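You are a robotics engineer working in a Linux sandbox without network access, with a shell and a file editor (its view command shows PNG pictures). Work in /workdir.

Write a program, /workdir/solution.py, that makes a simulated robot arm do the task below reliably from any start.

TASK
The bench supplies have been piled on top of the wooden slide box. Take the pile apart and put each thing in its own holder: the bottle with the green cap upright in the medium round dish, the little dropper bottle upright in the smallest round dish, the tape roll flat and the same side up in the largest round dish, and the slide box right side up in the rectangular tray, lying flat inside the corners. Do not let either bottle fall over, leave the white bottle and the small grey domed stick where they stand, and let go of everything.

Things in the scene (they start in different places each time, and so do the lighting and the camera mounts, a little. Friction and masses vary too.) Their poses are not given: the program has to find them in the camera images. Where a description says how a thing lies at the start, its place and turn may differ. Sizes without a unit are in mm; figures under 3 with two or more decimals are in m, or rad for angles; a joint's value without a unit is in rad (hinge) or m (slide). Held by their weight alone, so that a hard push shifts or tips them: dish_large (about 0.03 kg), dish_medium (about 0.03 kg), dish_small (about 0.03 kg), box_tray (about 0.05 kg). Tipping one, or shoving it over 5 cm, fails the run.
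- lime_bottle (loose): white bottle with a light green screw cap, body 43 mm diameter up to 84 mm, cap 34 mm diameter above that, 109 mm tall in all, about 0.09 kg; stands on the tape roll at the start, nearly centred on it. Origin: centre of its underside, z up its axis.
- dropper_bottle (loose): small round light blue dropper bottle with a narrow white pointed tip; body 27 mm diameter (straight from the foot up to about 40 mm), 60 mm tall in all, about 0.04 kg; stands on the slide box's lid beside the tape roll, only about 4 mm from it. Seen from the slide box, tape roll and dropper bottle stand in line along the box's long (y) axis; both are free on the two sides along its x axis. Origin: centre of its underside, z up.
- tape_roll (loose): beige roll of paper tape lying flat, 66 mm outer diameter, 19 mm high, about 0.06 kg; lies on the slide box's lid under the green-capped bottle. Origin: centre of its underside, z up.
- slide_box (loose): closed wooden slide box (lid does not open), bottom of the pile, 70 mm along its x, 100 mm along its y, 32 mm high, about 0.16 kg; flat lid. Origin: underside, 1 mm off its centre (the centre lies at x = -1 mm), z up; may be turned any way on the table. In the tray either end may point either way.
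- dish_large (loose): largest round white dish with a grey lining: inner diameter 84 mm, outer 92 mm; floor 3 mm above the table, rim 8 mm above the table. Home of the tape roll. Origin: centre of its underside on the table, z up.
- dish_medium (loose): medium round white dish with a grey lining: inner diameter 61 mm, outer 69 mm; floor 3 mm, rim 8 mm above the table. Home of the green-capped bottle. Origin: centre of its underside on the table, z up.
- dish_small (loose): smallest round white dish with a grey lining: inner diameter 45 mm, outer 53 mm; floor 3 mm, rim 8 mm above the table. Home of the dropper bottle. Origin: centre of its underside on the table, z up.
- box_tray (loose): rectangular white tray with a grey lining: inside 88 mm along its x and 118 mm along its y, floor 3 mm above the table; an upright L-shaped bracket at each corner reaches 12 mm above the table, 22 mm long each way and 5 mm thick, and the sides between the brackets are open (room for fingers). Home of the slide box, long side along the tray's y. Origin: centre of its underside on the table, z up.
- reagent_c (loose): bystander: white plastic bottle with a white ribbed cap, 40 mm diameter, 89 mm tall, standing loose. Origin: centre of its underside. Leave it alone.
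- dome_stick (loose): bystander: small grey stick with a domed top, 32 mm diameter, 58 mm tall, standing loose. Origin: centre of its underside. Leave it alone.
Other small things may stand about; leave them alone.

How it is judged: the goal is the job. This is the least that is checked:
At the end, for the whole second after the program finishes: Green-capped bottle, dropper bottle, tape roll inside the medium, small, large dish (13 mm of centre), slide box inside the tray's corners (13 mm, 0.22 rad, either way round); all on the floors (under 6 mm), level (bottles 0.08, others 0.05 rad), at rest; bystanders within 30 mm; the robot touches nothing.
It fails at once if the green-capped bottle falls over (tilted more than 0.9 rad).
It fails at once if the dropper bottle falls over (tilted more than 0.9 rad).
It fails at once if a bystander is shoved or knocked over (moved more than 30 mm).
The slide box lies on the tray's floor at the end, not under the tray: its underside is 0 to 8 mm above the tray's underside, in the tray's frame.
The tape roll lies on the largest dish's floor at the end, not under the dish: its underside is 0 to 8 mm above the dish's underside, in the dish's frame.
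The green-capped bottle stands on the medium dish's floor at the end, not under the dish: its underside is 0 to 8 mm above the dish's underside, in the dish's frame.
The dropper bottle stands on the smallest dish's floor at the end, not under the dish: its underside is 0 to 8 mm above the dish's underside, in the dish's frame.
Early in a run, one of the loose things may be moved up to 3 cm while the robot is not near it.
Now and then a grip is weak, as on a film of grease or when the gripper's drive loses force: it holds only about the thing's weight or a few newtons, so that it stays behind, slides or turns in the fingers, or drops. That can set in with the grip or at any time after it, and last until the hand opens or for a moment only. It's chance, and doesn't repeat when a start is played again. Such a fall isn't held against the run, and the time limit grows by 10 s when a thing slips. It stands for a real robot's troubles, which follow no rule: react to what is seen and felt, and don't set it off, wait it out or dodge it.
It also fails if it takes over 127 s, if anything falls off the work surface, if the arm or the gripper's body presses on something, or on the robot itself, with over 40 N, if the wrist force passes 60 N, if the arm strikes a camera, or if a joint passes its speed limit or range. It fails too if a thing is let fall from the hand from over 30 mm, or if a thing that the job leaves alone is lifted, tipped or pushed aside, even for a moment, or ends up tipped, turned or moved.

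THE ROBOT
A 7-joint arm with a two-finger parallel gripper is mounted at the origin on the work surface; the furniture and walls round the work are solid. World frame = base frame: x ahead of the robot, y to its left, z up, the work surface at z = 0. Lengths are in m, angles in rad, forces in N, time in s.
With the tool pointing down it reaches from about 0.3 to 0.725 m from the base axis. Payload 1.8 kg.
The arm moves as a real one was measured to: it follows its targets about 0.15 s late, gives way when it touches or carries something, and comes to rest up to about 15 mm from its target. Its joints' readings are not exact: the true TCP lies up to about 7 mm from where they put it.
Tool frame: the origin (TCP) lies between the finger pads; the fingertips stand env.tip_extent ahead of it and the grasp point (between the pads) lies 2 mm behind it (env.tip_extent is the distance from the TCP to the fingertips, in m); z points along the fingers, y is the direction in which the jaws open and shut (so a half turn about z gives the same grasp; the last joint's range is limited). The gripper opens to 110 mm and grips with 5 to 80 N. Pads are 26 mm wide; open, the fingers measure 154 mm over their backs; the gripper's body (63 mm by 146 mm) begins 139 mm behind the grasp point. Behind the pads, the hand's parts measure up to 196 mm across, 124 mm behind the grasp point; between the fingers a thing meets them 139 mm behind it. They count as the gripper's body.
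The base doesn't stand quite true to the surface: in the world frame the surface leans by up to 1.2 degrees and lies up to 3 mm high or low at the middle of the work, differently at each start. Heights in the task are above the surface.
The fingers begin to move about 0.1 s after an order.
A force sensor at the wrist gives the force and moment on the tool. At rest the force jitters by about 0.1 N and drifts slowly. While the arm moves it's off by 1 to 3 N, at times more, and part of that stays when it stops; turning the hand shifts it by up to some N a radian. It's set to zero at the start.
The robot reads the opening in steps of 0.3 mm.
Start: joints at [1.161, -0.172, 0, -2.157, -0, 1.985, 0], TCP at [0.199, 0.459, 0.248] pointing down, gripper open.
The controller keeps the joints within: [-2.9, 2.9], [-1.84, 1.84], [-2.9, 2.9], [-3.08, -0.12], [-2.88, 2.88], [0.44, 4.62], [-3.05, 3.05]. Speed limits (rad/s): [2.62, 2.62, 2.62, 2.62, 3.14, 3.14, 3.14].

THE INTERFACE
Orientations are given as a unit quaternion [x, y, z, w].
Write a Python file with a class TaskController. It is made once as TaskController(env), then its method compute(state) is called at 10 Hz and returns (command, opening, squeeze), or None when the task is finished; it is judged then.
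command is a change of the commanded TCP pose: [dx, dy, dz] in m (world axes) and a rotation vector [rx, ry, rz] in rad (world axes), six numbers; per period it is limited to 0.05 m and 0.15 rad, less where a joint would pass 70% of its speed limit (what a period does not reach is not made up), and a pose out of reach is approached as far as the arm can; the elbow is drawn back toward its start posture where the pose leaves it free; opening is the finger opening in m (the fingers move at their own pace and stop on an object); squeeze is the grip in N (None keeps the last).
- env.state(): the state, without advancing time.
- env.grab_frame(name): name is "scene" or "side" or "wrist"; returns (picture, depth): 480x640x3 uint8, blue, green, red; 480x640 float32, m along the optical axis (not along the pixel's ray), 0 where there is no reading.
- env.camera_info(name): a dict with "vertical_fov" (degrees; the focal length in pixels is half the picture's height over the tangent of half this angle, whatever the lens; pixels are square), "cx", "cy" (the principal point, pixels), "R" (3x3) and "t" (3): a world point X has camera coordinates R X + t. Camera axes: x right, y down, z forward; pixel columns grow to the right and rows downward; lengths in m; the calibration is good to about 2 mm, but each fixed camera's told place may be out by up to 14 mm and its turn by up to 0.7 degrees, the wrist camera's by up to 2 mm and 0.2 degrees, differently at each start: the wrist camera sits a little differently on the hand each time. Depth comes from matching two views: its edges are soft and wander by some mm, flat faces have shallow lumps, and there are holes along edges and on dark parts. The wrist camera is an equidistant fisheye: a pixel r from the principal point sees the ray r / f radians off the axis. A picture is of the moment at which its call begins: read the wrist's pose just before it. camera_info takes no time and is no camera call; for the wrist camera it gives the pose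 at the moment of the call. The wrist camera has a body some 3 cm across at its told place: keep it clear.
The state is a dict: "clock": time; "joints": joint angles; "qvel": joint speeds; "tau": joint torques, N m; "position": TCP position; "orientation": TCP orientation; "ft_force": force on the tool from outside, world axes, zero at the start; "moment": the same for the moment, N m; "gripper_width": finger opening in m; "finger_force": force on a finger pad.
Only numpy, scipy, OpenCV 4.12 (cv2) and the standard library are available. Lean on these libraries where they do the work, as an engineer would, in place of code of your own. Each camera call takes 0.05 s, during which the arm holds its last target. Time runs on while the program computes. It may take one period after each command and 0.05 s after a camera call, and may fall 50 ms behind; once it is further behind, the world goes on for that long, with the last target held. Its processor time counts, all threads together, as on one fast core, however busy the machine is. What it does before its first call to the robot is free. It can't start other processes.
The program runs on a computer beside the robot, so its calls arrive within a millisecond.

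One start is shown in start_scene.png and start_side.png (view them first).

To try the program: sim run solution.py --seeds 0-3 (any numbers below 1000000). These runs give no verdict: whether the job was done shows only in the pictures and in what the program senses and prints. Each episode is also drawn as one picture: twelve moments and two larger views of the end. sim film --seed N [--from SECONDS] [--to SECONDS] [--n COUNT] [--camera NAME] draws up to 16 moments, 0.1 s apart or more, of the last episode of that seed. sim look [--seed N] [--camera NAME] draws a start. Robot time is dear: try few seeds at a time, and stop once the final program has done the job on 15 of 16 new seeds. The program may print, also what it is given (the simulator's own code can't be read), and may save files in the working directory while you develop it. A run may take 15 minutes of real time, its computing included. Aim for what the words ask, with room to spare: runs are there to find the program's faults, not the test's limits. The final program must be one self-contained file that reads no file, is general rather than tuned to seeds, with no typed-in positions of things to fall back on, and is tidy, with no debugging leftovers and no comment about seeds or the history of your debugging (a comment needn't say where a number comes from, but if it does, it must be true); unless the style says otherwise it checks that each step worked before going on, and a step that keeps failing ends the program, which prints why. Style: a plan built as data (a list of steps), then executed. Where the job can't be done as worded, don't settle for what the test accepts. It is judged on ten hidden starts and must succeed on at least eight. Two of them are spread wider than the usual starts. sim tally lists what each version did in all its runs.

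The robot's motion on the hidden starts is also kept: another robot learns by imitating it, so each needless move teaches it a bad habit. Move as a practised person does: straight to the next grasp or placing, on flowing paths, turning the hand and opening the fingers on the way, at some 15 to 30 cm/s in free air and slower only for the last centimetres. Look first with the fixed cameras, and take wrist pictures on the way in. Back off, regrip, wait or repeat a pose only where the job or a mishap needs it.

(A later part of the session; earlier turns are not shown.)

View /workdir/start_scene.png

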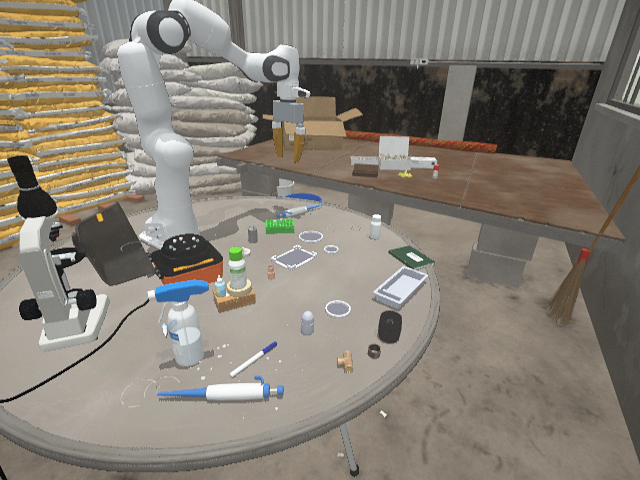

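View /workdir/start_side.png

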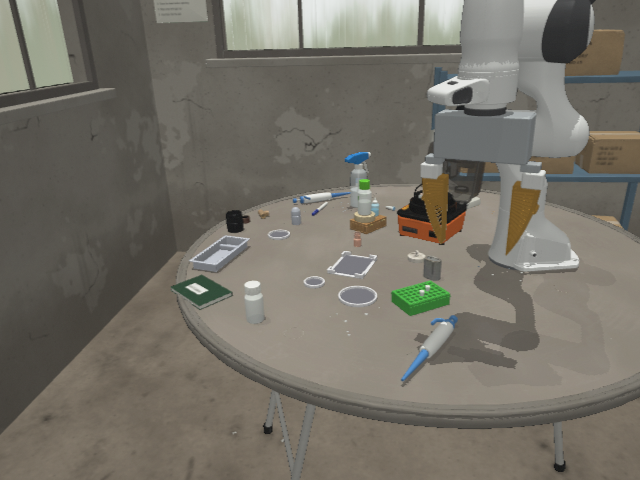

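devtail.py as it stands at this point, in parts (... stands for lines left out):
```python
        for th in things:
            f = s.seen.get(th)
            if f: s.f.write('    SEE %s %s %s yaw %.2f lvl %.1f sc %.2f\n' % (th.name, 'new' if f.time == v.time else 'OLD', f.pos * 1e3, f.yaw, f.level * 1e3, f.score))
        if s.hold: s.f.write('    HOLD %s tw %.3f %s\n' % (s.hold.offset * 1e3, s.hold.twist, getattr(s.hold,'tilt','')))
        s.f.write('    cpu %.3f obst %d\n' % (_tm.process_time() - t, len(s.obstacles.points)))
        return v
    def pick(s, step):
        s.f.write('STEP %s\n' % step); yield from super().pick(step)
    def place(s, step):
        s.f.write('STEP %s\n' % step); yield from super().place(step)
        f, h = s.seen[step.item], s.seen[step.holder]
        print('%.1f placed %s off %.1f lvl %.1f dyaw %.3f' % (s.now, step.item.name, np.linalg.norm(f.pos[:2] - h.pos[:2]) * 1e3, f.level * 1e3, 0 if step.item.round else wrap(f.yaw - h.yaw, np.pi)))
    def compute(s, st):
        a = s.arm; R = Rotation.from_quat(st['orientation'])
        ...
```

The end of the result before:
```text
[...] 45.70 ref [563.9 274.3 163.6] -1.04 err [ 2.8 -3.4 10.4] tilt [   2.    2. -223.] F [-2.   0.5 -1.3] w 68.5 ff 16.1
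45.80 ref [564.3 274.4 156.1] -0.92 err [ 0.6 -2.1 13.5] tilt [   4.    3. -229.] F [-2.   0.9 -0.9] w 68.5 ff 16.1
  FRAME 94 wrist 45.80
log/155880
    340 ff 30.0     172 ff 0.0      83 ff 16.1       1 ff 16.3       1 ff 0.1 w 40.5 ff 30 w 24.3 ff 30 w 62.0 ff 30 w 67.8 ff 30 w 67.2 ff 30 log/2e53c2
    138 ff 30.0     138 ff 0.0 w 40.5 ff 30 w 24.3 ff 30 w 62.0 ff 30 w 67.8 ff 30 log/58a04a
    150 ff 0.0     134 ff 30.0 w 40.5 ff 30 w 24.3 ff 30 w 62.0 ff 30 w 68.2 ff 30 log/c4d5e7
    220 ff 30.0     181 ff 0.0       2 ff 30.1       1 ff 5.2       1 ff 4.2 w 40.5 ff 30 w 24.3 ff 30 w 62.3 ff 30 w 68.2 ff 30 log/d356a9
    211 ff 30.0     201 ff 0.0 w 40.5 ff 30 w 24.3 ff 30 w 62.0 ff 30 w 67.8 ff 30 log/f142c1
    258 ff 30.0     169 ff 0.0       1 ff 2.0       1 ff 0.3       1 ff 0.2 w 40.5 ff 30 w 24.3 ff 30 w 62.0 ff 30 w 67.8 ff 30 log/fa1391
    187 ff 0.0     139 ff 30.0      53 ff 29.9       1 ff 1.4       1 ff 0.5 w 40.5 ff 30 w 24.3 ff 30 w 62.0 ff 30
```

```bash
cd /workdir; python3 - <<'E'
from fr import *
for d,n in (('15',13),('f14',14),('c4',14),('fa',10)):
  O=S.Obstacles()
  for k in range(n):
    v=load(d,k);old=O.points;O.update(v);p=O.points;q=p[(p[:,2]>.17)&(p[:,0]>.3)&(p[:,1]>-.3)]
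    if len(q): print(d,k,v.tcp*1e3,len(q),(v.rotation.inv().apply(q-v.tcp)*1e3)[:3].round().tolist(),(q[:2]*1e3).round().tolist())
show([load('15',k) for k in (83,88,89,90,91,92,93,100,110)])
E
grep -E 'SEE tray|HOLD' log/15*/log.txt | tail -130 | awk 'NR%4<2' | head -50;  grep SEE.tray log/15*/log.txt | head -12
```

View /workdir/a.png

```text
15 2 [339.6 284.3 237.2] 81 [[7.0, 32.0, 5.0], [9.0, 32.0, 5.0], [-9.0, 32.0, -1.0]] [[372.0, 278.0, 232.0], [373.0, 280.0, 232.0]]
15 3 [384.9 223.9 234.2] 76 [[-8.0, 33.0, 2.0], [-7.0, 32.0, 2.0], [3.0, 32.0, 5.0]] [[411.0, 203.0, 232.0], [412.0, 204.0, 232.0]]
15 4 [436.3 161.1 231.2] 82 [[-5.0, 32.0, -1.0], [3.0, 33.0, 1.0], [8.0, 32.0, 3.0]] [[464.0, 144.0, 232.0], [468.0, 151.0, 230.0]]
15 5 [486.1  99.8 227.8] 90 [[-0.0, 32.0, 5.0], [0.0, 33.0, 6.0], [-8.0, 32.0, 2.0]] [[516.0, 86.0, 223.0], [516.0, 87.0, 221.0]]
15 6 [536.1  38.9 224.1] 107 [[-7.0, 34.0, 17.0], [5.0, 34.0, 20.0], [5.0, 33.0, 8.0]] [[564.0, 19.0, 207.0], [569.0, 30.0, 204.0]]
15 7 [561.4  15.7 118.5] 114 [[4.0, 19.0, -55.0], [8.0, 19.0, -54.0], [12.0, 19.0, -52.0]] [[581.0, 12.0, 173.0], [582.0, 15.0, 172.0]]
15 8 [563.6  16.3 151.7] 253 [[-6.0, 18.0, -19.0], [4.0, 14.0, -18.0], [7.0, 19.0, -19.0]] [[578.0, 4.0, 171.0], [579.0, 15.0, 170.0]]
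15 9 [561.9  16.2 224.3] 503 [[-5.0, 20.0, 53.0], [5.0, 16.0, 54.0], [14.0, 3.0, 54.0]] [[578.0, 4.0, 171.0], [579.0, 15.0, 170.0]]
15 10 [558.8  15.7 306.2] 361 [[-4.0, 23.0, 135.0], [-5.0, 22.0, 128.0], [-4.0, 24.0, 121.0]] [[578.0, 4.0, 171.0], [577.0, 4.0, 178.0]]
15 11 [555.7  38.5 353.1] 359 [[-24.0, 34.0, 175.0], [-30.0, 36.0, 160.0], [-28.0, 35.0, 158.0]] [[577.0, 4.0, 178.0], [576.0, -3.0, 193.0]]
15 12 [548.4  87.7 331.3] 369 [[-65.0, 62.0, 153.0], [-71.0, 63.0, 138.0], [-69.0, 63.0, 136.0]] [[577.0, 4.0, 178.0], [576.0, -3.0, 193.0]]
f14 2 [319.9 199.3 236. ] 47 [[2.0, 33.0, 1.0], [5.0, 33.0, -0.0], [5.0, 33.0, 2.0]] [[351.0, 188.0, 235.0], [352.0, 191.0, 236.0]]
f14 3 [350.5 127.9 232.8] 119 [[6.0, 33.0, 5.0], [6.0, 34.0, 7.0], [8.0, 34.0, 7.0]] [[383.0, 120.0, 228.0], [384.0, 120.0, 226.0]]
f14 4 [383.3  54.6 230. ] 112 [[2.0, 33.0, 1.0], [4.0, 33.0, 2.0], [-5.0, -33.0, 1.0]] [[414.0, 43.0, 229.0], [415.0, 45.0, 228.0]]
f14 5 [419.5 -19.  226.5] 122 [[-2.0, 34.0, 4.0], [8.0, 33.0, 5.0], [-2.0, 33.0, 2.0]] [[450.0, -34.0, 222.0], [453.0, -25.0, 221.0]]
f14 6 [450.3 -87.7 222.5] 137 [[-4.0, 34.0, 4.0], [1.0, 33.0, 1.0], [4.0, 33.0, 0.0]] [[480.0, -105.0, 218.0], [481.0, -100.0, 221.0]]
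f14 7 [ 467.9 -111.   120.6] 186 [[-13.0, 4.0, -50.0], [-11.0, -1.0, -50.0], [-6.0, 12.0, -50.0]] [[466.0, -124.0, 171.0], [463.0, -120.0, 171.0]]
f14 8 [ 471.  -109.1  153. ] 298 [[-15.0, 2.0, -18.0], [-13.0, -3.0, -18.0], [-8.0, 10.0, -17.0]] [[466.0, -124.0, 171.0], [463.0, -120.0, 171.0]]
f14 9 [464.6 -96.9 226.5] 553 [[-25.0, 13.0, 55.0], [-23.0, 8.0, 56.0], [-18.0, 21.0, 56.0]] [[466.0, -124.0, 171.0], [463.0, -120.0, 171.0]]
f14 10 [456.6 -93.3 312.1] 402 [[-26.0, 20.0, 141.0], [-23.0, 15.0, 142.0], [-19.0, 28.0, 142.0]] [[466.0, -124.0, 171.0], [463.0, -120.0, 171.0]]
f14 11 [459.4 -93.6 377.3] 203 [[-25.0, 17.0, 207.0], [-23.0, 12.0, 207.0], [-18.0, 25.0, 207.0]] [[466.0, -124.0, 171.0], [463.0, -120.0, 171.0]]
f14 12 [473.9 -89.2 382.5] 200 [[-34.0, 8.0, 212.0], [-32.0, 4.0, 212.0], [-27.0, 17.0, 212.0]] [[466.0, -124.0, 171.0], [463.0, -120.0, 171.0]]
f14 13 [512.8 -78.9 326.8] 214 [[-58.0, -22.0, 157.0], [-56.0, -27.0, 158.0], [-51.0, -14.0, 158.0]] [[466.0, -124.0, 171.0], [463.0, -120.0, 171.0]]
c4 2 [314.3 328.  238.4] 2 [[-1.0, 34.0, -7.0], [-2.0, 34.0, -14.0]] [[345.0, 313.0, 246.0], [345.0, 312.0, 252.0]]
c4 5 [431.7 194.1 291. ] 3 [[7.0, 34.0, 6.0], [8.0, 34.0, 6.0], [10.0, 34.0, -0.0]] [[466.0, 195.0, 285.0], [466.0, 196.0, 284.0]]
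c4 6 [476.  141.7 258.8] 14 [[-1.0, 34.0, -0.0], [6.0, 33.0, -3.0], [1.0, 34.0, -7.0]] [[510.0, 139.0, 259.0], [510.0, 146.0, 262.0]]
c4 7 [521.4  91.5 229.5] 15 [[6.0, 33.0, 4.0], [8.0, 33.0, -2.0], [-2.0, 34.0, -15.0]] [[554.0, 100.0, 225.0], [554.0, 102.0, 231.0]]
c4 8 [541.3  78.5 116.3] 26 [[1.0, -19.0, -54.0], [1.0, -19.0, -54.0], [8.0, 21.0, -55.0]] [[522.0, 75.0, 171.0], [522.0, 76.0, 170.0]]
c4 9 [543.4  79.  149.1] 165 [[-0.0, -21.0, -22.0], [3.0, -19.0, -27.0], [7.0, -19.0, -26.0]] [[522.0, 75.0, 171.0], [524.0, 79.0, 176.0]]
c4 10 [541.1  79.9 221.4] 418 [[-3.0, -20.0, 50.0], [0.0, -18.0, 45.0], [4.0, -18.0, 46.0]] [[522.0, 75.0, 171.0], [524.0, 79.0, 176.0]]
c4 11 [537.7  78.4 302.8] 365 [[-4.0, -18.0, 132.0], [-1.0, -16.0, 127.0], [3.0, -16.0, 127.0]] [[522.0, 75.0, 171.0], [524.0, 79.0, 176.0]]
c4 12 [541.   94.2 353. ] 362 [[-20.0, -25.0, 182.0], [-17.0, -22.0, 176.0], [-13.0, -22.0, 177.0]] [[522.0, 75.0, 171.0], [524.0, 79.0, 176.0]]
c4 13 [561.3 145.1 333.4] 361 [[-67.0, -48.0, 162.0], [-63.0, -46.0, 156.0], [-59.0, -46.0, 157.0]] [[522.0, 75.0, 171.0], [524.0, 79.0, 176.0]]
fa 7 [479.6 408.1 252.9] 2 [[0.0, -32.0, -28.0], [1.0, -32.0, -28.0]] [[452.0, 424.0, 281.0], [452.0, 425.0, 281.0]]
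fa 8 [506.2 403.1 245.1] 9 [[-2.0, -33.0, 1.0], [0.0, -33.0, -0.0], [4.0, -32.0, 0.0]] [[484.0, 427.0, 244.0], [485.0, 428.0, 245.0]]
fa 9 [536.1 397.7 229.4] 29 [[3.0, -32.0, -0.0], [6.0, -32.0, -10.0], [-37.0, -47.0, -15.0]] [[526.0, 429.0, 230.0], [529.0, 430.0, 239.0]]
    HOLD [-2.2 -0.5 28.2] tw -0.025 
    SEE tray OLD [564.7 291.6   1.3] yaw 1.43 lvl 0.0 sc 0.35
    HOLD [-0.7 -0.8 24.4] tw -0.013 
    SEE tray new [568.6 275.5   1.5] yaw 3.04 lvl 0.0 sc 0.25
    HOLD [-0.4 -0.5 30. ] tw -0.014 
    SEE tray new [564.6 292.5   1.5] yaw 1.45 lvl 0.0 sc 0.30
    HOLD [-1.1 -1.6 30.3] tw 0.018 
    SEE tray OLD [564.5 291.5   1.7] yaw 1.45 lvl 0.0 sc 0.29
    HOLD [-0.6 -0.6 30.1] tw 0.003 
    SEE tray new [564.4 291.5   1.7] yaw 1.45 lvl 0.0 sc 0.33
    HOLD [-0.3 -0.9 30.4] tw 0.003 
    SEE tray new [550.3 308.5   1.8] yaw 3.00 lvl 0.0 sc 0.33
    HOLD [-0.8 -1.1 30.4] tw 0.007 
    SEE tray new [563.2 291.6   1.7] yaw 1.45 lvl 0.0 sc 0.35
    HOLD [-0.8 -0.9 30.4] tw -0.009 
    SEE tray new [564.1 291.6   1.8] yaw 1.45 lvl 0.0 sc 0.35
    HOLD [-0.8 -1.3 30. ] tw -0.008 
    SEE tray new [549.  278.6   2. ] yaw 3.02 lvl 0.0 sc 0.35
    HOLD [-0.4 -0.6 30.4] tw 0.003 
    SEE tray new [548.9 278.6   1.8] yaw 3.02 lvl 0.0 sc 0.34
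    HOLD [-0.8 -1.  30.1] tw 0.006 
    SEE tray new [564.9 292.6   1.9] yaw 1.45 lvl 0.0 sc 0.34
    HOLD [-0.4 -1.3 32.2] tw -0.009 
    SEE tray new [564.8 291.6   1.9] yaw 1.45 lvl 0.0 sc 0.39
    HOLD [-1.2 -0.9 32.6] tw -0.006 
    SEE tray new [563.7 291.6   1.8] yaw 1.45 lvl 0.0 sc 0.37
    HOLD [-0.9 -1.1 32.5] tw 0.009 
    SEE tray new [550.5 307.6   1.9] yaw 3.02 lvl 0.0 sc 0.38
    HOLD [-0.8 -0.4 32.5] tw -0.001 
    SEE tray new [563.4 291.6   1.9] yaw 1.45 lvl 0.0 sc 0.38
    HOLD [-1.  -0.7 32.5] tw -0.009 
    SEE tray new [565.3 291.6   2. ] yaw 1.45 lvl 0.0 sc 0.39
    HOLD [-1.2 -1.2 32.5] tw -0.002 
    SEE tray new [550.2 278.6   2.1] yaw 3.00 lvl 0.0 sc 0.37
    HOLD [-0.4 -0.9 32.6] tw 0.014 
    SEE tray new [550.2 278.6   1.8] yaw 3.00 lvl 0.0 sc 0.33
    HOLD [-0.2 -1.  32.5] tw -0.009 
    SEE tray new [565.1 291.6   1.7] yaw 1.45 lvl 0.0 sc 0.37
    HOLD [-0.8 -1.3 32.3] tw -0.002 
    SEE tray new [566.  292.6   2. ] yaw 1.43 lvl 0.0 sc 0.37
    HOLD [-1.2 -1.4 32.5] tw 0.015 
    SEE tray new [564.9 291.6   1.9] yaw 1.45 lvl 0.0 sc 0.38
    HOLD [-0.8 -0.7 32.5] tw -0.005 
    SEE tray new [550.8 307.6   1.9] yaw 3.02 lvl 0.0 sc 0.37
    HOLD [-1.1 -0.8 32.5] tw -0.022 
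    SEE tray new [563.7 290.6   1.7] yaw 1.45 lvl 0.0 sc 0.33
    HOLD [-1.  -0.5 32.5] tw -0.006 
    SEE tray new [563.6 290.6   1.8] yaw 1.45 lvl 0.0 sc 0.31
    HOLD [-0.8 -0.6 32.5] tw -0.002 
    SEE tray new [563.4 289.7   1.7] yaw 1.45 lvl 0.0 sc 0.33
    SEE tray new [564.9 291.6   2. ] yaw 1.45 lvl 0.0 sc 0.90
    SEE tray new [564.8 291.6   1.9] yaw 1.45 lvl 0.0 sc 0.90
    SEE tray new [564.8 291.6   1.6] yaw 1.45 lvl 0.0 sc 0.65
    SEE tray new [564.7 291.6   1.3] yaw 1.43 lvl 0.0 sc 0.35
    SEE tray OLD [564.7 291.6   1.3] yaw 1.43 lvl 0.0 sc 0.35
    SEE tray OLD [564.7 291.6   1.3] yaw 1.43 lvl 0.0 sc 0.35
    SEE tray OLD [564.7 291.6   1.3] yaw 1.43 lvl 0.0 sc 0.35
    SEE tray OLD [564.7 291.6   1.3] yaw 1.43 lvl 0.0 sc 0.35
    SEE tray OLD [564.7 291.6   1.3] yaw 1.43 lvl 0.0 sc 0.35
    SEE tray OLD [564.7 291.6   1.3] yaw 1.43 lvl 0.0 sc 0.35
    SEE tray OLD [564.7 291.6   1.3] yaw 1.43 lvl 0.0 sc 0.35
    SEE tray OLD [564.7 291.6   1.3] yaw 1.43 lvl 0.0 sc 0.35
```

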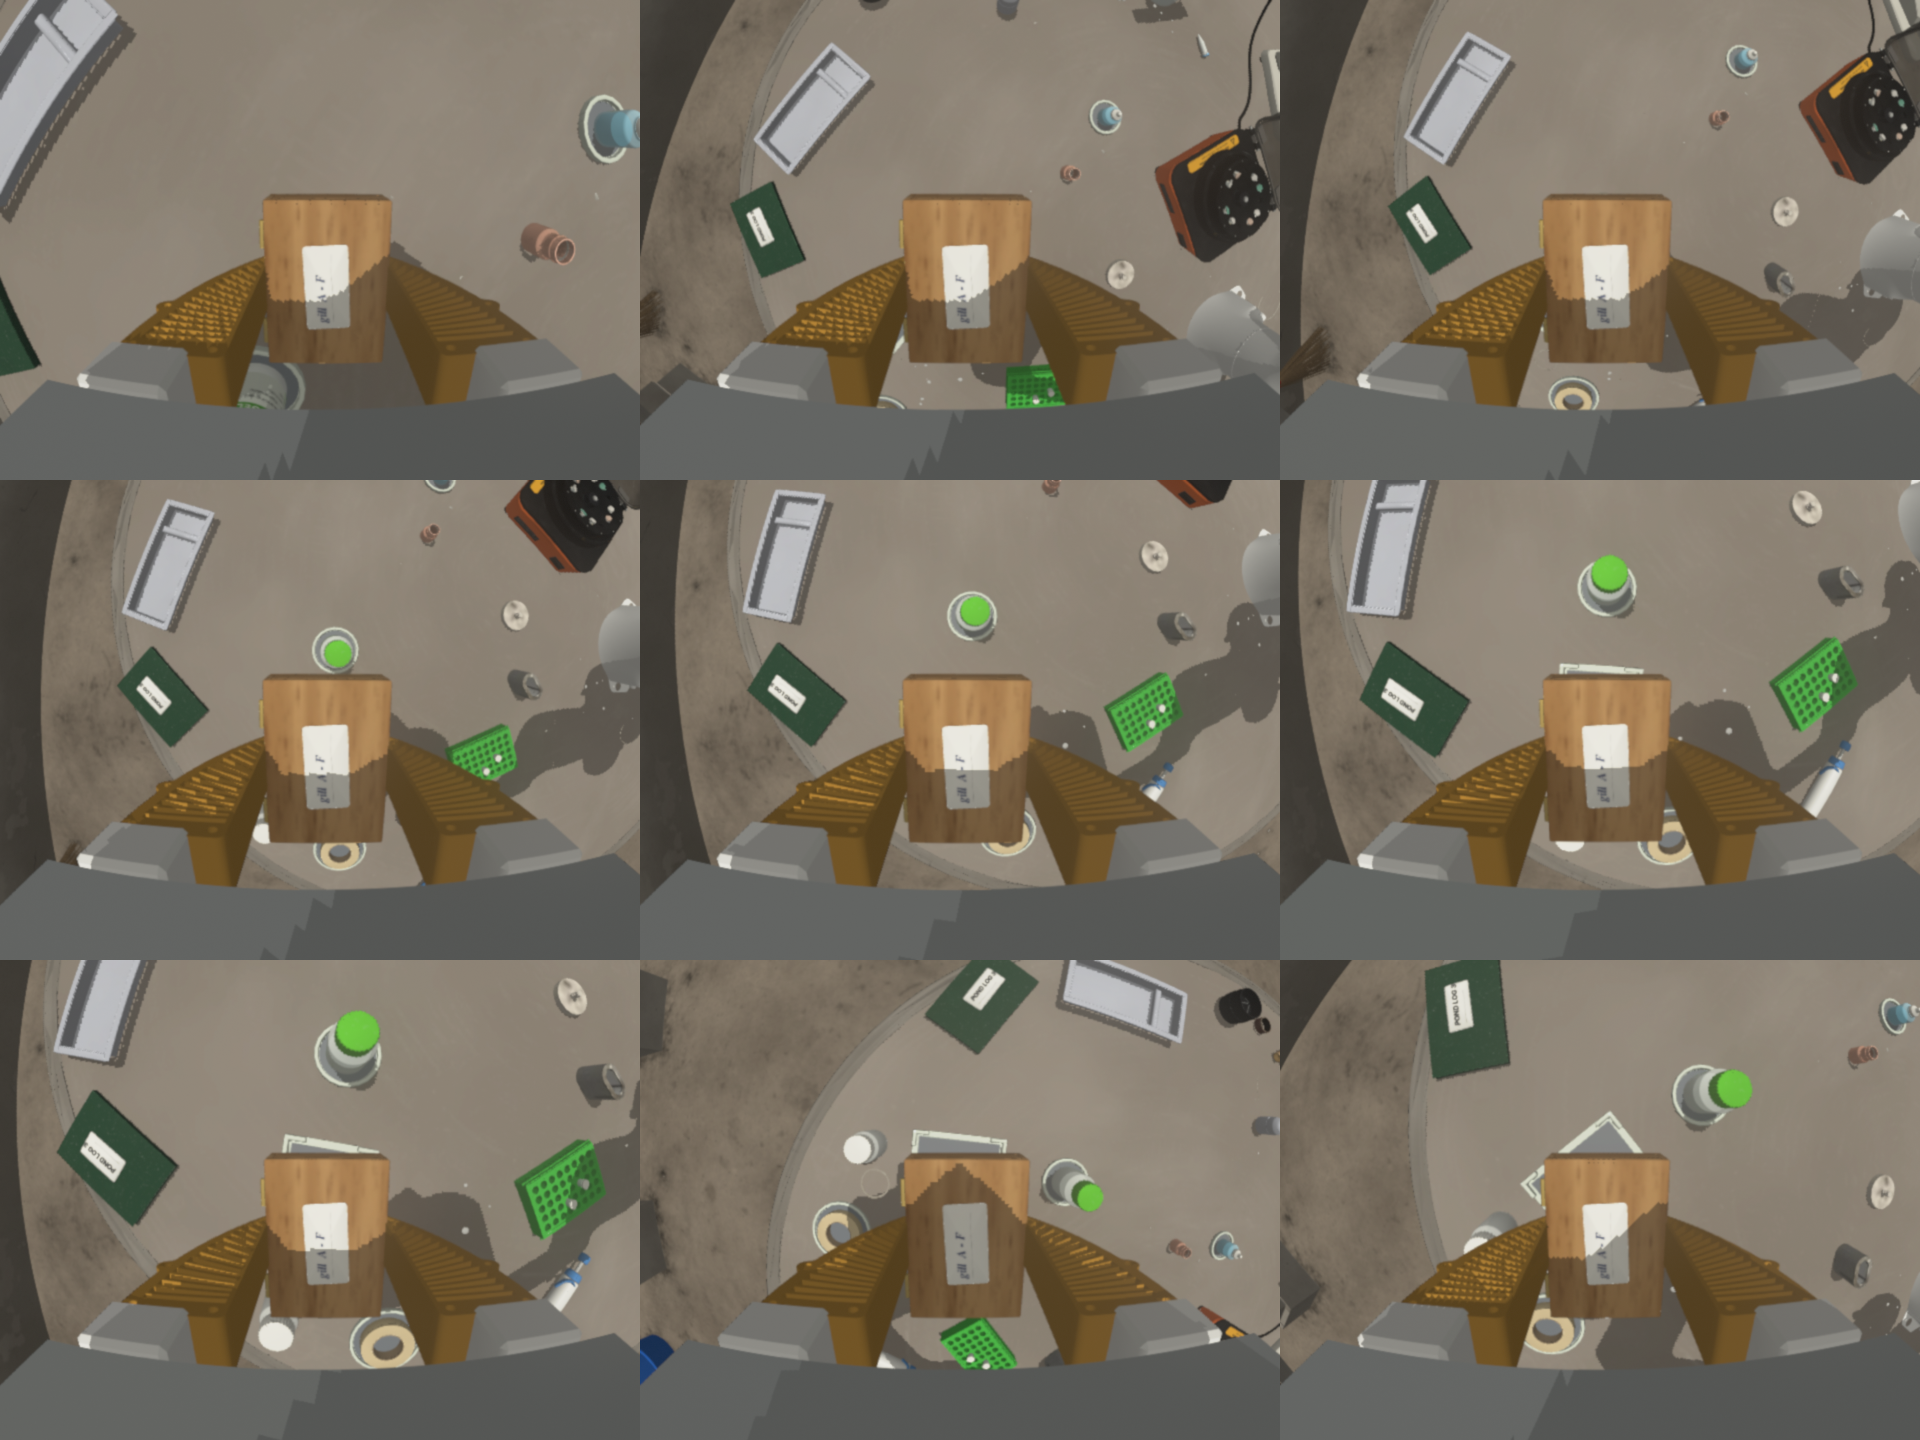

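```bash
cd /workdir; python3 - <<'E'
s=open('solution.py').read()
def R(a,b):
    global s
    assert s.count(a)==1,a
    s=s.replace(a,b)
def B(a,b,new):
    global s
    i=s.index(a); j=s.index(b,i) if b else len(s)
    s=s[:i]+new+s[j:]
R("SQUEEZE = 30.0        # N\n","SQUEEZE = 30.0        # N\nFIRM_SQUEEZE = 60.0   # N once a grip has shown itself weak\nMAX_OPENING = 0.11    # m\n")
R("(0.066, 0.098), grip=0.026","(0.066, 0.098), grip=0.024")
R("is_light_blue, (0.025,), (0.025, 0.040), grip=0.029)","is_light_blue, (0.025,), (0.025, 0.040), grip=0.029)")
R("""    @property
    def levels(self):
        return self.span or (0.0, self.height)
""","""    @property
    def levels(self):
        return self.span or (0.0, self.height)

    @property
    def flat_topped(self):
        return self.levels[1] == self.height

    def width(self, twist):
        \"\"\"Its size between the jaws when its long side is turned by twist from the hand's x.\"\"\"
        return self.size[-1] if abs(np.sin(twist)) > 0.7 else self.size[0]
""")
R('Step("pick", LIME), ','Step("pick", LIME, MEDIUM_DISH), ')
R('Step("pick", DROPPER), ','Step("pick", DROPPER, SMALL_DISH), ')
R('Step("pick", TAPE), ','Step("pick", TAPE, LARGE_DISH), ')
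R('Step("pick", BOX), ','Step("pick", BOX, TRAY), ')
R('''return " ".join([self.action] + [f"[{t.name}]" for t in (self.item, self.holder) if t])''','''return f"{self.action} the {self.item.name}" if self.item else self.action''')
B("def hand_rotation","def hand_yaw",'''def hand_rotation(yaw, normal, lean=0.0):
    """The hand pointing along -normal, camera side (tool x) towards yaw, leaning about its y."""
    return Rotation.from_rotvec(np.cross(UP, normal)) * Rotation.from_euler("yxz", [lean, np.pi, yaw])


''')
R('''def grow(mask''','''def fit_plane(points, height, bands):
    """(a, b, c) of z = a x + b y + c through the points that lie within ever narrower bands."""
    a = np.c_[points[:, :2], np.ones(len(points))]
    plane = np.array([0.0, 0.0, height])
    for band in bands:
        near = np.abs(a @ plane - points[:, 2]) < band
        if near.sum() < 30:
            return None
        plane = np.linalg.lstsq(a[near], points[near, 2], rcond=None)[0]
    return plane


def plane_normal(plane):
    n = np.array([-plane[0], -plane[1], 1.0])
    return n / np.linalg.norm(n)


def within(points, xy, radius):
    return points[np.linalg.norm(points[:, :2] - xy, axis=1) < radius]


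def grow(mask''')
R("self.wrist, self.time, self.depth = wrist, state[\"clock\"], depth","self.wrist, self.time = wrist, state[\"clock\"]")
R("        self.plane = self._fit_table()\n","        self.plane = self._fit_table()\n        self.normal = plane_normal(self.plane)\n")
B("        middle, radius = (self.tcp","    def _hand_mask",'''        p = p[np.abs(p[:, 2]) < 0.06]
        p = within(p, self.tcp[:2], 0.3) if self.wrist else within(p, MIDDLE, 0.4)
        bands = (0.02, 0.01, 0.005, 0.003, 0.002 if self.wrist else 0.003)
        plane = fit_plane(p, np.median(p[:, 2]), bands) if len(p) else None
        if plane is None:
            raise Mishap("the table is not in view")
        return plane

''')
R("MAX_TRIES = 5 ","MIDDLE = np.array([np.mean(REACH), 0.0])\nANYWHERE = 0.55       # m from MIDDLE that cover that reach\nMAX_TRIES = 5 ")
B("    @property\n    def normal(self)","    def at_level","")
B("    def spot(self","    def _evidence",'''    def spots(self, item, near, radius):
        """Rough (centre, underside level) of the largest patches that may be the upright item."""
        mask = item.colour(self.blue, self.green) & self.valid & ~self.hand & (self.height > 0.01)
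        mask = cv2.erode(mask.view(np.uint8), np.ones((3, 3), np.uint8))
        rows, cols = np.nonzero(mask)
        inside = np.linalg.norm(self.points[rows, cols, :2] - near, axis=1) < radius
        mask[rows[~inside], cols[~inside]] = 0
        rows, cols = rows[inside], cols[inside]
        labels = cv2.connectedComponents(mask)[1][rows, cols]
        found = []
        for label, count in Counter(labels.tolist()).most_common(4):
            patch = rows[labels == label], cols[labels == label]
            level = float(np.percentile(self.height[patch], 80)) - item.levels[1]
            if count >= (40 if self.wrist else 8) and level > -self.tolerance:
                found.append((np.median(self.points[patch][:, :2], axis=0).astype(float), level))
        return found

    def top_normal(self, item, fix):
        """The normal of an item's flat top, or None."""
        top = fix.pos + self.normal * item.height
        p = self.points[::2, ::2][(item.colour(self.blue, self.green) & self.valid & ~self.hand)[::2, ::2]] - top
        p = p[(footprint_gap(p[:, :2], item, fix.yaw) < -0.005) & (np.abs(p[:, 2]) < 0.03)]
        plane = fit_plane(p, 0.0, (0.004, 0.003, 0.002, 0.001, 0.001))
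        return None if plane is None else plane_normal(plane)

''')
B("    def match(self","class Obstacles",'''    def match(self, thing, xy, level, radius, yaw):
        """Find a thing's outline within a radius of xy; None unless enough of it fits."""
        evidence = self._evidence(thing, level)
        rough = np.radians(np.arange(0, 180, 6)) if yaw is None else yaw + np.radians(np.arange(-18, 19, 6))
        cell = 0.0025 if radius > 0.1 else 0.002
        _, _, xy, yaw = self._scan(thing, evidence, xy, level, [0.0] if thing.round else rough, radius, cell)
        fine = [0.0] if thing.round else yaw + np.radians(np.arange(-4, 5))
        score, seen, xy, yaw = self._scan(thing, evidence, xy, level, fine, 0.005, 0.001)
        if seen < 0.28 or score < (0.6 if self.wrist else 0.5) * seen:
            return None
        pos = self.at_level(xy, level + thing.levels[1]) - self.normal * thing.levels[1]
        return Fix(pos, yaw, level, score, self.time if self.wrist else -np.inf)

    def find(self, thing, xy, radius, yaw=None):
        """A holder on the table, or an upright item at any height, near xy and (if given) near yaw."""
        if thing.grip is None:
            return self.match(thing, xy, 0.0, radius, yaw)
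        half = thing.size[-1] / 2
        return best_fix(self.match(thing, centre, level, half + 0.005, yaw)
                        for centre, level in self.spots(thing, xy, radius + half))


def best_fix(fixes, least_score=0.0):
    return max((f for f in fixes if f and f.score > least_score), key=lambda f: f.score, default=None)


''')
R("    def update(self, view):\n","    def update(self, view, hold=None):\n        \"\"\"Forget what the view sees through and add what it shows, the hand and its load apart.\"\"\"\n")
R("""        if not view.wrist:
            p[:, 2] = view.height[solid]
""","""        if not view.wrist:
            p[:, 2] = view.height[solid]
        q = view.rotation.inv().apply(p - view.tcp)
        own = (rectangle_gap(q, 0.013, 0.1) < 0.02) & (q[:, 2] < 0.03)
        if hold:
            own |= ((footprint_gap(q[:, :2] - hold.offset[:2], hold.item, -hold.twist) < 0.02)
                    & (q[:, 2] < hold.offset[2] + 0.012))
        p = p[~own]
""")
B("    def add_thing","# ---------------------------------------------------------------- paths",'''    def without(self, thing, fix, margin):
        p = self.points - fix.pos
        own = (footprint_gap(p[:, :2], thing, fix.yaw) < margin) & (p[:, 2] > 0.004)
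        return self.points[~own]


def wall_points(thing, fix):
    """Points on a thing's upright sides."""
    rim = outline(thing.size, fix.yaw)
    if not thing.round:
        rim = np.vstack([np.linspace(a, b, 15) for a, b in zip(rim, np.roll(rim, 1, axis=0))])
    return np.vstack([np.c_[rim, np.full(len(rim), h)] + fix.pos for h in np.arange(thing.height, 0.005, -0.01)])


''')
R("""    p = points - tcp
    p = p[(p[:, 2] > -0.019) & (np.linalg.norm(p[:, :2], axis=1) < 0.17)]
""","""    p = points - tcp
    p = p[p[:, 2] > -0.019]
""")
R("def passing_height(points, xy, yaw, opening, load, hang):","def passing_height(points, xy, yaw, opening, hold):")
R("""    if load:
        needed.append(z[footprint_gap(p, load, 0.0) < side] + hang)""","""    if hold:
        needed.append(z[footprint_gap(p, hold.item, hold.twist) < side] + hold.offset[2])""")
R("        self.normal, self.table_normal = UP, UP\n","        self.normal, self.table_normal = UP, UP\n        self.lean, self.wanted_lean = 0.0, 0.0\n")
R("""        twist = hand_rotation(due[3], self.normal) * Rotation.from_quat(self.state["orientation"]).inv()""","""        twist = hand_rotation(due[3], self.normal, self.lean) * self.orientation.inv()""")
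R("""        rotation = hand_rotation(ref[3], self.normal)""","""        self.lean += np.clip(0.5 * (self.wanted_lean - self.lean), -0.06, 0.06)
        rotation = hand_rotation(ref[3], self.normal, self.lean)""")
R("""    @property
    def width(self):
        return self.state""","""    @property
    def orientation(self):
        return Rotation.from_quat(self.state["orientation"])

    @property
    def width(self):
        return self.state""")
B("@dataclass\nclass Hold",None,'''@dataclass
class Hold:
    """An item in the hand."""
    item: Thing
    offset: np.ndarray      # its underside's centre in the tool frame
    up: np.ndarray          # its axis in the tool frame
    twist: float            # its yaw less the hand's
    width: float            # the jaws' opening at the last look
    first_hang: float       # how far below the TCP its underside was when gripped

    @property
    def slid(self):
        return self.offset[2] - self.first_hang


class TaskController:
    def __init__(self, env):
        self.env = env
        self.arm = Arm(env.state())
        self.obstacles = Obstacles()
        self.seen = {}          # thing -> its latest Fix
        self.lost = set()       # things that have to be searched for
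        self.stowed = set()
        self.hold = None
        self.program = self.execute(PLAN)

    def compute(self, state):
        self.arm.state = state
        return next(self.program, None)

    def execute(self, plan):
        """Run the steps in order; after a mishap go back to the step that mends it."""
        tries, index = Counter(), 0
        while index < len(plan):
            step = plan[index]
            try:
                if step.item not in self.stowed:
                    yield from getattr(self, step.action)(step)
                index += 1
            except Mishap as mishap:
                tries[step] += 1
                print(f"{self.now:.1f} s, {step}: {mishap}")
                if tries[step] >= MAX_TRIES:
                    print(f"Giving up: '{step}' failed {MAX_TRIES} times.")
                    return
                if step.action == "place" and not self.hold:
                    index = plan.index(Step("pick", step.item, step.holder))
        print("Everything is in its holder.")

    @property
    def now(self):
        return self.env.state()["clock"]

    # ------------------------------------------------------------ looking

    def view(self, name):
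        camera, state = self.env.camera_info(name), self.env.state()
        return View(*self.env.grab_frame(name), camera, state, name == "wrist")

    def look(self, things):
        """Take a wrist picture; update the load, the obstacles and the things given."""
        view = self.view("wrist")
        self.arm.table_normal = view.normal
        if self.hold:
            self.watch_load(view)
        self.obstacles.update(view, self.hold)
        for thing in things:
            last = self.seen.get(thing)
            if thing in self.lost:
                self.recover(thing, [view])
            elif view.shows(last.pos + UP * thing.height):
                radius, yaw = (0.08, None) if thing.grip else (0.06, last.yaw)
                self.seen[thing] = view.find(thing, last.pos[:2], radius, yaw) or last
        return view

    def recover(self, thing, views):
        """Look for a lost thing all over the views; only a good match will do."""
        near = self.seen[thing].pos[:2] if thing.grip else MIDDLE
        fix = best_fix((view.find(thing, near, ANYWHERE) for view in views), 0.46)
        if fix:
            self.seen[thing] = fix
            self.lost.discard(thing)

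    def watch_load(self, view):
        """Measure how the item sits in the hand, and lean the hand if it has turned in the fingers."""
        hold, yaw, to_tool = self.hold, hand_yaw(view.rotation), view.rotation.inv()
        hold.width = self.arm.width
        expected = view.tcp + view.rotation.apply(hold.offset + hold.up * hold.item.levels[1])
        fix = view.find(hold.item, expected[:2], 0.025, yaw + hold.twist)
        if not fix:
            return
        normal = view.top_normal(hold.item, fix) if hold.item.flat_topped else None
        if normal is not None and abs(to_tool.apply(normal)[0] - hold.up[0]) > 0.06:
            lean = np.clip(np.arcsin(to_tool.apply(normal)[0]), -0.45, 0.45)
            hold.up, self.arm.wanted_lean = np.array([np.sin(lean), 0, -np.cos(lean)]), lean
        top = hold.item.levels[1]
        hold.offset = to_tool.apply(fix.pos + view.normal * top - view.tcp) - hold.up * top
        if not hold.item.round:
            hold.twist += wrap(fix.yaw - yaw - hold.twist, np.pi)

    def search(self, thing):
        """Find a lost thing: from here, with the fixed cameras, then from above the work."""
        self.look([thing])
        if thing in self.lost:
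            self.recover(thing, [self.view("scene"), self.view("side")])
        here = np.arctan2(self.arm.ref[1], self.arm.ref[0])
        for bearing in [here] + sorted((-0.4, 0.15, 0.7), key=lambda b: abs(b - here)):
            if thing not in self.lost:
                return
            vantage = np.r_[turned(MIDDLE - (0.04, 0), bearing), 0.27, bearing]
            yield from self.follow(self.route(vantage, 0.0, 0.0, self.arm.opening))
            self.look([thing])
        if thing in self.lost:
            raise Mishap(f"the {thing.name} is nowhere to be seen" + (" upright" if thing.grip else ""))

    def misplacement(self, step):
        """What is wrong with the item's place in its holder, or None."""
        fix, home = self.seen[step.item], self.seen.get(step.holder)
        if not home or not np.isfinite(fix.time):
            return "it cannot be seen in its holder"
        off = np.linalg.norm(fix.pos[:2] - home.pos[:2])
        askew = 0.0 if step.item.round else abs(wrap(fix.yaw - home.yaw, np.pi))
        if off > 0.008 or askew > 0.12 or abs(fix.level - FLOOR) > 0.003:
            return (f"it is {off * 1000:.0f} mm off centre, {askew:.2f} rad askew "
                    f"and {fix.level * 1000:.0f} mm above the table")
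        return None

    # ------------------------------------------------------------ moving

    def tick(self, ref=None, servo=(1.0, 1.0, 1.0)):
        """One period of motion, keeping an eye on the grip."""
        arm = self.arm
        yield arm.command(arm.ref if ref is None else ref, self.now, servo)
        if not self.hold:
            return
        item = self.hold.item
        if arm.width < item.width(self.hold.twist) - 0.016:
            self.seen[item] = Fix(arm.position * (1, 1, 0))
            self.lost.add(item)
            yield from self.let_go(item.size[0] + 0.03)
            yield from self.straight(0.04, CREEP)
            raise Mishap("it slipped out of the fingers")
        if self.grip_is_weak():
            arm.squeeze = FIRM_SQUEEZE

    def grip_is_weak(self):
        return self.arm.state["finger_force"] < 0.7 * SQUEEZE or self.hold.slid > 0.004

    def let_go(self, opening):
        arm = self.arm
        self.hold, arm.opening, arm.squeeze = None, min(opening, MAX_OPENING), SQUEEZE
        for _ in range(8):
            yield from self.tick(servo=(0, 0, 0))
            if arm.width > arm.opening - 0.005:
                break
        arm.wanted_lean = 0.0

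    def follow(self, path):
        for time in np.arange(PERIOD, path.duration + 1e-6, PERIOD):
            yield from self.tick(path.pose(time))

    def straight(self, rise, end_speed):
        """Move along the table's normal."""
        goal = self.arm.ref + np.r_[self.arm.normal * rise, 0]
        yield from self.follow(Trajectory(np.array([self.arm.ref, goal]), 0.0, end_speed, 0.18))

    def settle(self, goal, axes):
        for _ in range(6):
            if np.linalg.norm((goal[:3] - self.arm.position) * axes) < 0.003:
                break
            yield from self.tick(goal)

    def route(self, goal, rise, drop, opening):
        """A trajectory over the obstacles that rises at least by rise and ends with a drop."""
        start = self.arm.ref
        span = np.linalg.norm(goal[:2] - start[:2])
        if span < 0.006 and abs(goal[3] - start[3]) < 0.1:
            return Trajectory(np.array([start, goal]), 0.0, CREEP)
        points = within(self.obstacles.points, (start[:2] + goal[:2]) / 2, span / 2 + 0.15)
        poses = np.linspace(start, goal, 8 + int(span / 0.02))
        heights = np.array([passing_height(points, p[:2], p[3], opening, self.hold) for p in poses])
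        heights[0] = max(heights[0], start[2] + rise)
        heights[-1] = max(heights[-1], goal[2] + drop)
        return Trajectory(taut_path(start, goal, heights), self.arm.speed, CREEP)

    def approach(self, target, aim, gate, opening, others):
        """Travel to the pose that aim gives, looking on the way and following what is seen.

        The last stretch, of length gate, is entered only once the wrist camera has seen the target."""
        arm, began = self.arm, self.now
        goal = planned = aim(None)
        drop, widest = gate + 0.035, max(opening(goal), arm.opening)
        path = self.route(planned, 0.02 if arm.speed > 0.05 else 0.0, drop, widest)
        correction, rest_force = np.zeros(4), arm.force
        time, since_look, waited = 0.0, 0, 0
        while time < path.duration - 1e-6:
            left = path.remaining(time)
            since_look += 1
            unseen = self.seen[target].time < began
            due = since_look >= 3 and (left > gate - 0.01 or unseen) and (left < 0.42 or self.hold)
            if due or (self.hold and abs(arm.width - self.hold.width) > 0.003):
                self.look([target] + others)
                goal, since_look = aim(goal[3]), 0
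                if np.linalg.norm((goal - planned) / (0.02, 0.02, 0.012, 0.2)) > 1 and (left > 0.1 or waited):
                    planned, correction, time = goal, np.zeros(4), 0.0
                    path = self.route(planned, 0.0, drop, widest)
            error = goal - planned - correction
            correction = correction + np.clip(0.6 * error, -MAX_CORRECTION, MAX_CORRECTION)

            seen = self.seen[target].time >= began or (self.hold and waited > 4 and np.isfinite(self.seen[target].time))
            if path.remaining(time + PERIOD) > gate or (seen and np.linalg.norm(error * (1, 1, 0, 0.05)) < 0.006):
                time += PERIOD
            elif (waited := waited + 1) > 12:
                self.lost.add(target)
                raise Mishap(f"the {target.name} is not where it was expected")
            if not self.hold and (time > 0.4 or left < gate + 0.05):
                arm.opening = opening(goal)
            yield from self.tick(path.pose(time) + correction)
            if np.linalg.norm(arm.force - rest_force) > BUMP_FORCE:
                yield from self.straight(0.05, CREEP)
                raise Mishap("the hand ran into something")
            rest_force = 0.8 * rest_force + 0.2 * arm.force
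        return goal

    def set_down(self, expected):
        """Creep down until the load is felt to rest; expected is the TCP height when it does."""
        arm, forces = self.arm, [self.arm.force[2]]
        while arm.ref[2] > expected - 0.012 and arm.position[2] > expected - 0.003:
            yield from self.tick(arm.ref - np.r_[arm.normal * CREEP * PERIOD, 0], servo=(1, 1, 0))
            if arm.force[2] - np.median(forces) > TOUCH_FORCE:
                break
            forces.append(arm.force[2])
        yield from self.tick(np.r_[arm.ref[:2], arm.position[2] - 0.001, arm.ref[3]], servo=(0, 0, 0))

    # ------------------------------------------------------------ choosing grasps

    def choose_yaw(self, yaws, tcp, gap, current, extra_cost=lambda yaw: 0.0):
        """The hand's yaw that best trades room for the fingers against turning.

        A yaw chosen before (current) is kept unless it has turned out to be cramped."""
        bearing = np.arctan2(tcp[1], tcp[0])
        reference = self.arm.ref[3] if current is None else current
        if yaws is None:
            yaws = reference + np.radians(np.arange(0, 360, 10))
        gaps = {yaw: gap(yaw) for yaw in bearing + wrap(yaws - bearing) if abs(yaw - bearing) < 2.4}

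        def cost(yaw):
            cramped = max(0.0, 0.02 - gaps[yaw]) / 0.005 + max(0.0, 0.004 - gaps[yaw]) / 0.001
            return cramped + abs(yaw - reference) + max(0.0, abs(yaw - bearing) - 1.2) + extra_cost(yaw)

        best, same = min(gaps, key=cost), min(gaps, key=lambda yaw: abs(yaw - reference))
        keep = current is not None and gaps[same] > min(0.007, gaps[best] - 0.003)
        return same if keep else best

    def grasp_pose(self, step, current):
        item, fix, home = step.item, self.seen[step.item], self.seen.get(step.holder)
        tcp = fix.pos + self.arm.table_normal * item.grip
        rims = [wall_points(h, self.seen[h]) for h in HOLDERS if h.round and h in self.seen]
        points = self.obstacles.without(item, fix, 0.006 if np.isfinite(fix.time) else 0.03)
        near = within(np.vstack([points] + rims), tcp[:2], 0.17)

        def gap(yaw):
            width = item.width(fix.yaw - yaw)
            room = hand_gap(near, tcp, yaw, width + 0.012, min(width + GRASP_PLAY, MAX_OPENING))
            if home and not item.round:
                there = home.pos + UP * (FLOOR + item.grip)
                room = min(room, hand_gap(within(points, there[:2], 0.17), there, yaw - fix.yaw + home.yaw,
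                                          width, min(width + RELEASE_PLAY, MAX_OPENING)))
            return room

        yaws = None if item.round else fix.yaw + np.arange(4) * np.pi / 2
        lengthwise = lambda yaw: 6.0 * (item.width(fix.yaw - yaw) > item.size[0])
        return np.r_[tcp, self.choose_yaw(yaws, tcp, gap, current, lengthwise)]

    def placing_pose(self, step, current):
        """The pose that holds the load HOVER above its holder's floor."""
        hold, home, normal = self.hold, self.seen[step.holder], self.arm.table_normal
        rest = home.pos + normal * FLOOR
        tcp, width = rest + UP * hold.offset[2], step.item.width(hold.twist)
        near = within(self.obstacles.points, rest[:2], 0.17)
        yaws = None if step.item.round else home.yaw - hold.twist + np.array([0, np.pi])
        yaw = self.choose_yaw(yaws, tcp, lambda y: hand_gap(near, tcp, y, width, width + RELEASE_PLAY), current)
        return np.r_[rest + normal * HOVER - hand_rotation(yaw, normal, self.arm.wanted_lean).apply(hold.offset), yaw]

    def next_item(self, step):
        return [item for item in ITEMS if item is not step.item and item not in self.stowed][:1]

    # ------------------------------------------------------------ the steps

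    def survey(self, step):
        """Find the holders and the pile with the fixed cameras."""
        views = [self.view("scene"), self.view("side")]
        self.lost.update(HOLDERS)
        for holder in HOLDERS:
            self.recover(holder, views)
        on_pile = BOX.height + TAPE.height
        caps = [next((c for c, level in view.spots(LIME, MIDDLE, ANYWHERE) if abs(level - on_pile) < 0.03), None)
                for view in views]
        if all(cap is None for cap in caps):
            yield from self.tick()
            raise Mishap(f"the {LIME.name} is not in sight")
        xy = np.mean([cap for cap in caps if cap is not None], axis=0)
        for item, level in ((BOX, 0.0), (TAPE, BOX.height), (DROPPER, BOX.height), (LIME, on_pile)):
            self.seen[item] = Fix(np.r_[xy, level], level=level)
        for view, cap in zip(views, caps):
            self.obstacles.update(view)
            for centre, _ in view.spots(DROPPER, cap, 0.08)[:1] if cap is not None else []:
                self.seen[DROPPER].pos[:2] = xy + centre - cap

    def pick(self, step):
        item, arm = step.item, self.arm
        if item in self.lost:
            yield from self.search(item)
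            if not self.misplacement(step):
                self.stowed.add(item)
                return

        def width(pose):
            return item.width(self.seen[item].yaw - pose[3])

        def opening(pose):
            return min(width(pose) + GRASP_PLAY, MAX_OPENING)

        gate = item.height - item.grip + self.env.tip_extent + 0.01
        goal = yield from self.approach(item, lambda yaw: self.grasp_pose(step, yaw), gate, opening,
                                        [step.holder] + self.next_item(step))
        yield from self.settle(goal, (1, 1, 1))

        arm.opening = width(goal) + 0.004
        yield from self.tick(goal)
        arm.opening = 0.0
        for _ in range(8):
            before = arm.width
            yield from self.tick(goal, servo=(0, 0, 0))
            if abs(before - arm.width) < 0.001 and arm.state["finger_force"] > 0.5:
                break
        closed = arm.width
        if not -0.008 < closed - width(goal) < 0.004:
            yield from self.let_go(opening(goal))
            raise Mishap(f"the fingers closed to {closed * 1000:.0f} mm")

        fix, to_tool = self.seen[item], arm.orientation.inv()
        offset = to_tool.apply(fix.pos - arm.position) * (1, 0, 1)
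        twist = 0.0 if item.round else wrap(fix.yaw - goal[3], np.pi)
        self.hold = Hold(item, offset, to_tool.apply(arm.table_normal), twist, closed, offset[2])
        self.obstacles.points = self.obstacles.without(item, fix, 0.008)
        if not self.grip_is_weak():
            yield from self.straight(0.04, LEAVE)
            self.look([])
        if self.grip_is_weak():
            yield from self.put_back(fix, opening(goal))
            raise Mishap("the grip was weak")

    def put_back(self, fix, opening):
        """Set the load down again where it has just been lifted from, and let go."""
        yield from self.tick()
        yield from self.tick()
        self.look([])
        resting = fix.pos[2] + self.hold.offset[2]
        if self.arm.ref[2] > resting + HOVER + 0.002:
            yield from self.straight(resting + HOVER - self.arm.ref[2], CREEP)
        if self.arm.position[2] > resting + 0.002:
            yield from self.set_down(resting)
        yield from self.let_go(opening)

    def place(self, step):
        item, holder = step.item, step.holder
        if holder in self.lost:
            yield from self.search(holder)
        opening = item.width(self.hold.twist) + RELEASE_PLAY
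        goal = yield from self.approach(holder, lambda yaw: self.placing_pose(step, yaw), 0.025,
                                        lambda pose: opening, self.next_item(step))
        yield from self.settle(goal, (1, 1, 0))
        yield from self.set_down(goal[2] - HOVER)
        yield from self.let_go(opening)

        home = self.seen[holder]
        self.seen[item] = Fix(home.pos + UP * FLOOR, home.yaw, FLOOR)
        yield from self.straight(0.03, LEAVE)
        self.look([item, holder])
        self.obstacles.add(wall_points(item, self.seen[item]))
        if fault := self.misplacement(step):
            self.lost.add(item)
            yield from self.straight(0.03, CREEP)
            raise Mishap(fault)
        self.stowed.add(item)

    def withdraw(self, step):
        yield from self.follow(Trajectory(self.arm.ref + np.outer([0, 0.05], np.r_[UP, 0]), self.arm.speed, CREEP))
''')
R("FLOOR = 0.003 ","GRASP_PLAY = 0.024    # m by which the jaws are wider than a thing when they come down on it\nRELEASE_PLAY = 0.016  # m by which they are wider when they let go\nHOVER = 0.007         # m above its resting place from which a load creeps down\nFLOOR = 0.003 ")
R("UP = np.array([0.0, 0.0, 1.0])","MAX_CORRECTION = np.array([0.012, 0.012, 0.012, 0.08])  # per period, of a path under way\nUP = np.array([0.0, 0.0, 1.0])")
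open('solution.py','w').write(s)
d=open('devtail.py').read()
d=d.replace("getattr(s.hold,'tilt','')","(s.hold.up*1e3).round()")
d=d.replace("    def pick(s, step):","""    def choose_yaw(s, yaws, tcp, gap, *a):
        y = super().choose_yaw(yaws, tcp, gap, *a); s.gap = gap(y); s.f.write('    YAW %.2f gap %.1f\\n' % (y, s.gap * 1e3)); return y
    def route(s, *a):
        p = super().route(*a); s.routes = getattr(s, 'routes', 0) + 1; s.top = p.poses[:, 2].max(); s.f.write('    ROUTE top %.0f T %.1f\\n' % (s.top * 1e3, p.duration)); return p
    def pick(s, step):""")
d=d.replace("yield from super().pick(step)","s.routes = 0; yield from super().pick(step); s.pk = 'pick: gap %.0f routes %d top %.0f tw %.1f' % (s.gap * 1e3, s.routes, s.top * 1e3, s.hold.twist if s.hold else 9); s.routes = 0")
d=d.replace("wrap(f.yaw - h.yaw, np.pi)))","wrap(f.yaw - h.yaw, np.pi)), '|', s.pk, '| place: gap %.0f routes %d top %.0f' % (s.gap * 1e3, s.routes, s.top * 1e3))")
open('devtail.py','w').write(d)
E
python3 - <<'E'
from fr import *
import re
# noise of the top-normal measurement on recorded carries
for d in ('2e','fa','15'):
  k=None;item=None;out={}
  for l in open(glob.glob('log/%s*'%d)[0]+'/log.txt'):
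    if 'STEP' in l: item=[i for i in S.ITEMS if i.name in l][0]
    if 'FRAME' in l: k=int(l.split()[1])
    if 'HOLD' in l and item.flat_topped and len(out.get(item.name,[]))<9:
        v=load(d,k);f=v.find(item,v.tcp[:2],.025,S.hand_yaw(v.rotation));n=f and v.top_normal(item,f)
        out.setdefault(item.name,[]).append(None if n is None else round(v.rotation.inv().apply(n)[0]*1e3))
  print(d,out)
E
sh go.sh 1,11
```

```text
2e {'green-capped bottle': [-3, 7, 12, 12, 10], 'tape roll': [1, -5, -2, 4, 0, 2], 'slide box': [0, 2, 1, 1, 1, 2, 1, 2, 2]}
fa {'green-capped bottle': [1, 7, 7, 9, 1, -2, 9, 7, 6], 'tape roll': [0, 3, 3, 2, 1, 2, 1, 0, 3], 'slide box': [2, 3, 3, 2, 3, 2, 3, 3, 1]}
15 {'green-capped bottle': [7, 6, 14, 9, 7, 7, 11, 3, 13], 'tape roll': [-3, 0, -3, -1, -4, -3, -2, -4, -2], 'slide box': [0, 0, 0, 0, 1, 0, 0, -1, -1]}
seed 1: ran (38.92 s, 1.02 s of it while the program computed)
  peaks (forces smoothed over 0.04 s; joint_speed as a share of its limit): {'wrist_N': 32.52, 'joint_speed': 0.41}
  printed:
    LOG log/155880
    9.4 placed green-capped bottle off 1.6 lvl 3.2 dyaw 0.000 | pick: gap 1000 routes 2 top 223 tw 0.0 | place: gap 24 routes 1 top 181
    15.3 placed dropper bottle off 1.6 lvl 2.9 dyaw 0.000 | pick: gap 6 routes 1 top 161 tw 0.0 | place: gap 60 routes 1 top 121
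    20.6 s, pick the tape roll: the grip was weak
    27.6 s, place the tape roll: it is 3 mm off centre, 0.00 rad askew and 7 mm above the table
    29.4 s, pick the tape roll: the fingers closed to 1 mm
    30.8 s, pick the tape roll: the tape roll is not where it was expected
    36.4 s, pick the tape roll: the hand ran into something
    37.6 s, pick the tape roll: the hand ran into something
    Giving up: 'pick the tape roll' failed 5 times.
seed 11: ran (39.16 s, 1.36 s of it while the program computed)
  peaks (forces smoothed over 0.04 s; joint_speed as a share of its limit): {'wrist_N': 7.98, 'joint_speed': 0.42}
  printed:
    LOG log/48e9df
    8.0 placed green-capped bottle off 0.8 lvl 3.2 dyaw 0.000 | pick: gap 11 routes 1 top 247 tw 0.0 | place: gap 1000 routes 2 top 93
    17.5 placed dropper bottle off 1.1 lvl 2.3 dyaw 0.000 | pick: gap 7 routes 1 top 158 tw 0.0 | place: gap 67 routes 1 top 158
    28.3 placed tape roll off 0.5 lvl 3.5 dyaw 0.000 | pick: gap 15 routes 4 top 134 tw 0.0 | place: gap 1000 routes 1 top 134
    37.3 placed slide box off 2.1 lvl 4.1 dyaw 0.017 | pick: gap 70 routes 2 top 134 tw -1.6 | place: gap 79 routes 1 top 95
    Everything is in its holder.
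seed 1 drawn, picture: /workdir/pics/film_27_1.png
seed 11 drawn, picture: /workdir/pics/film_27_11.png
2 run
```

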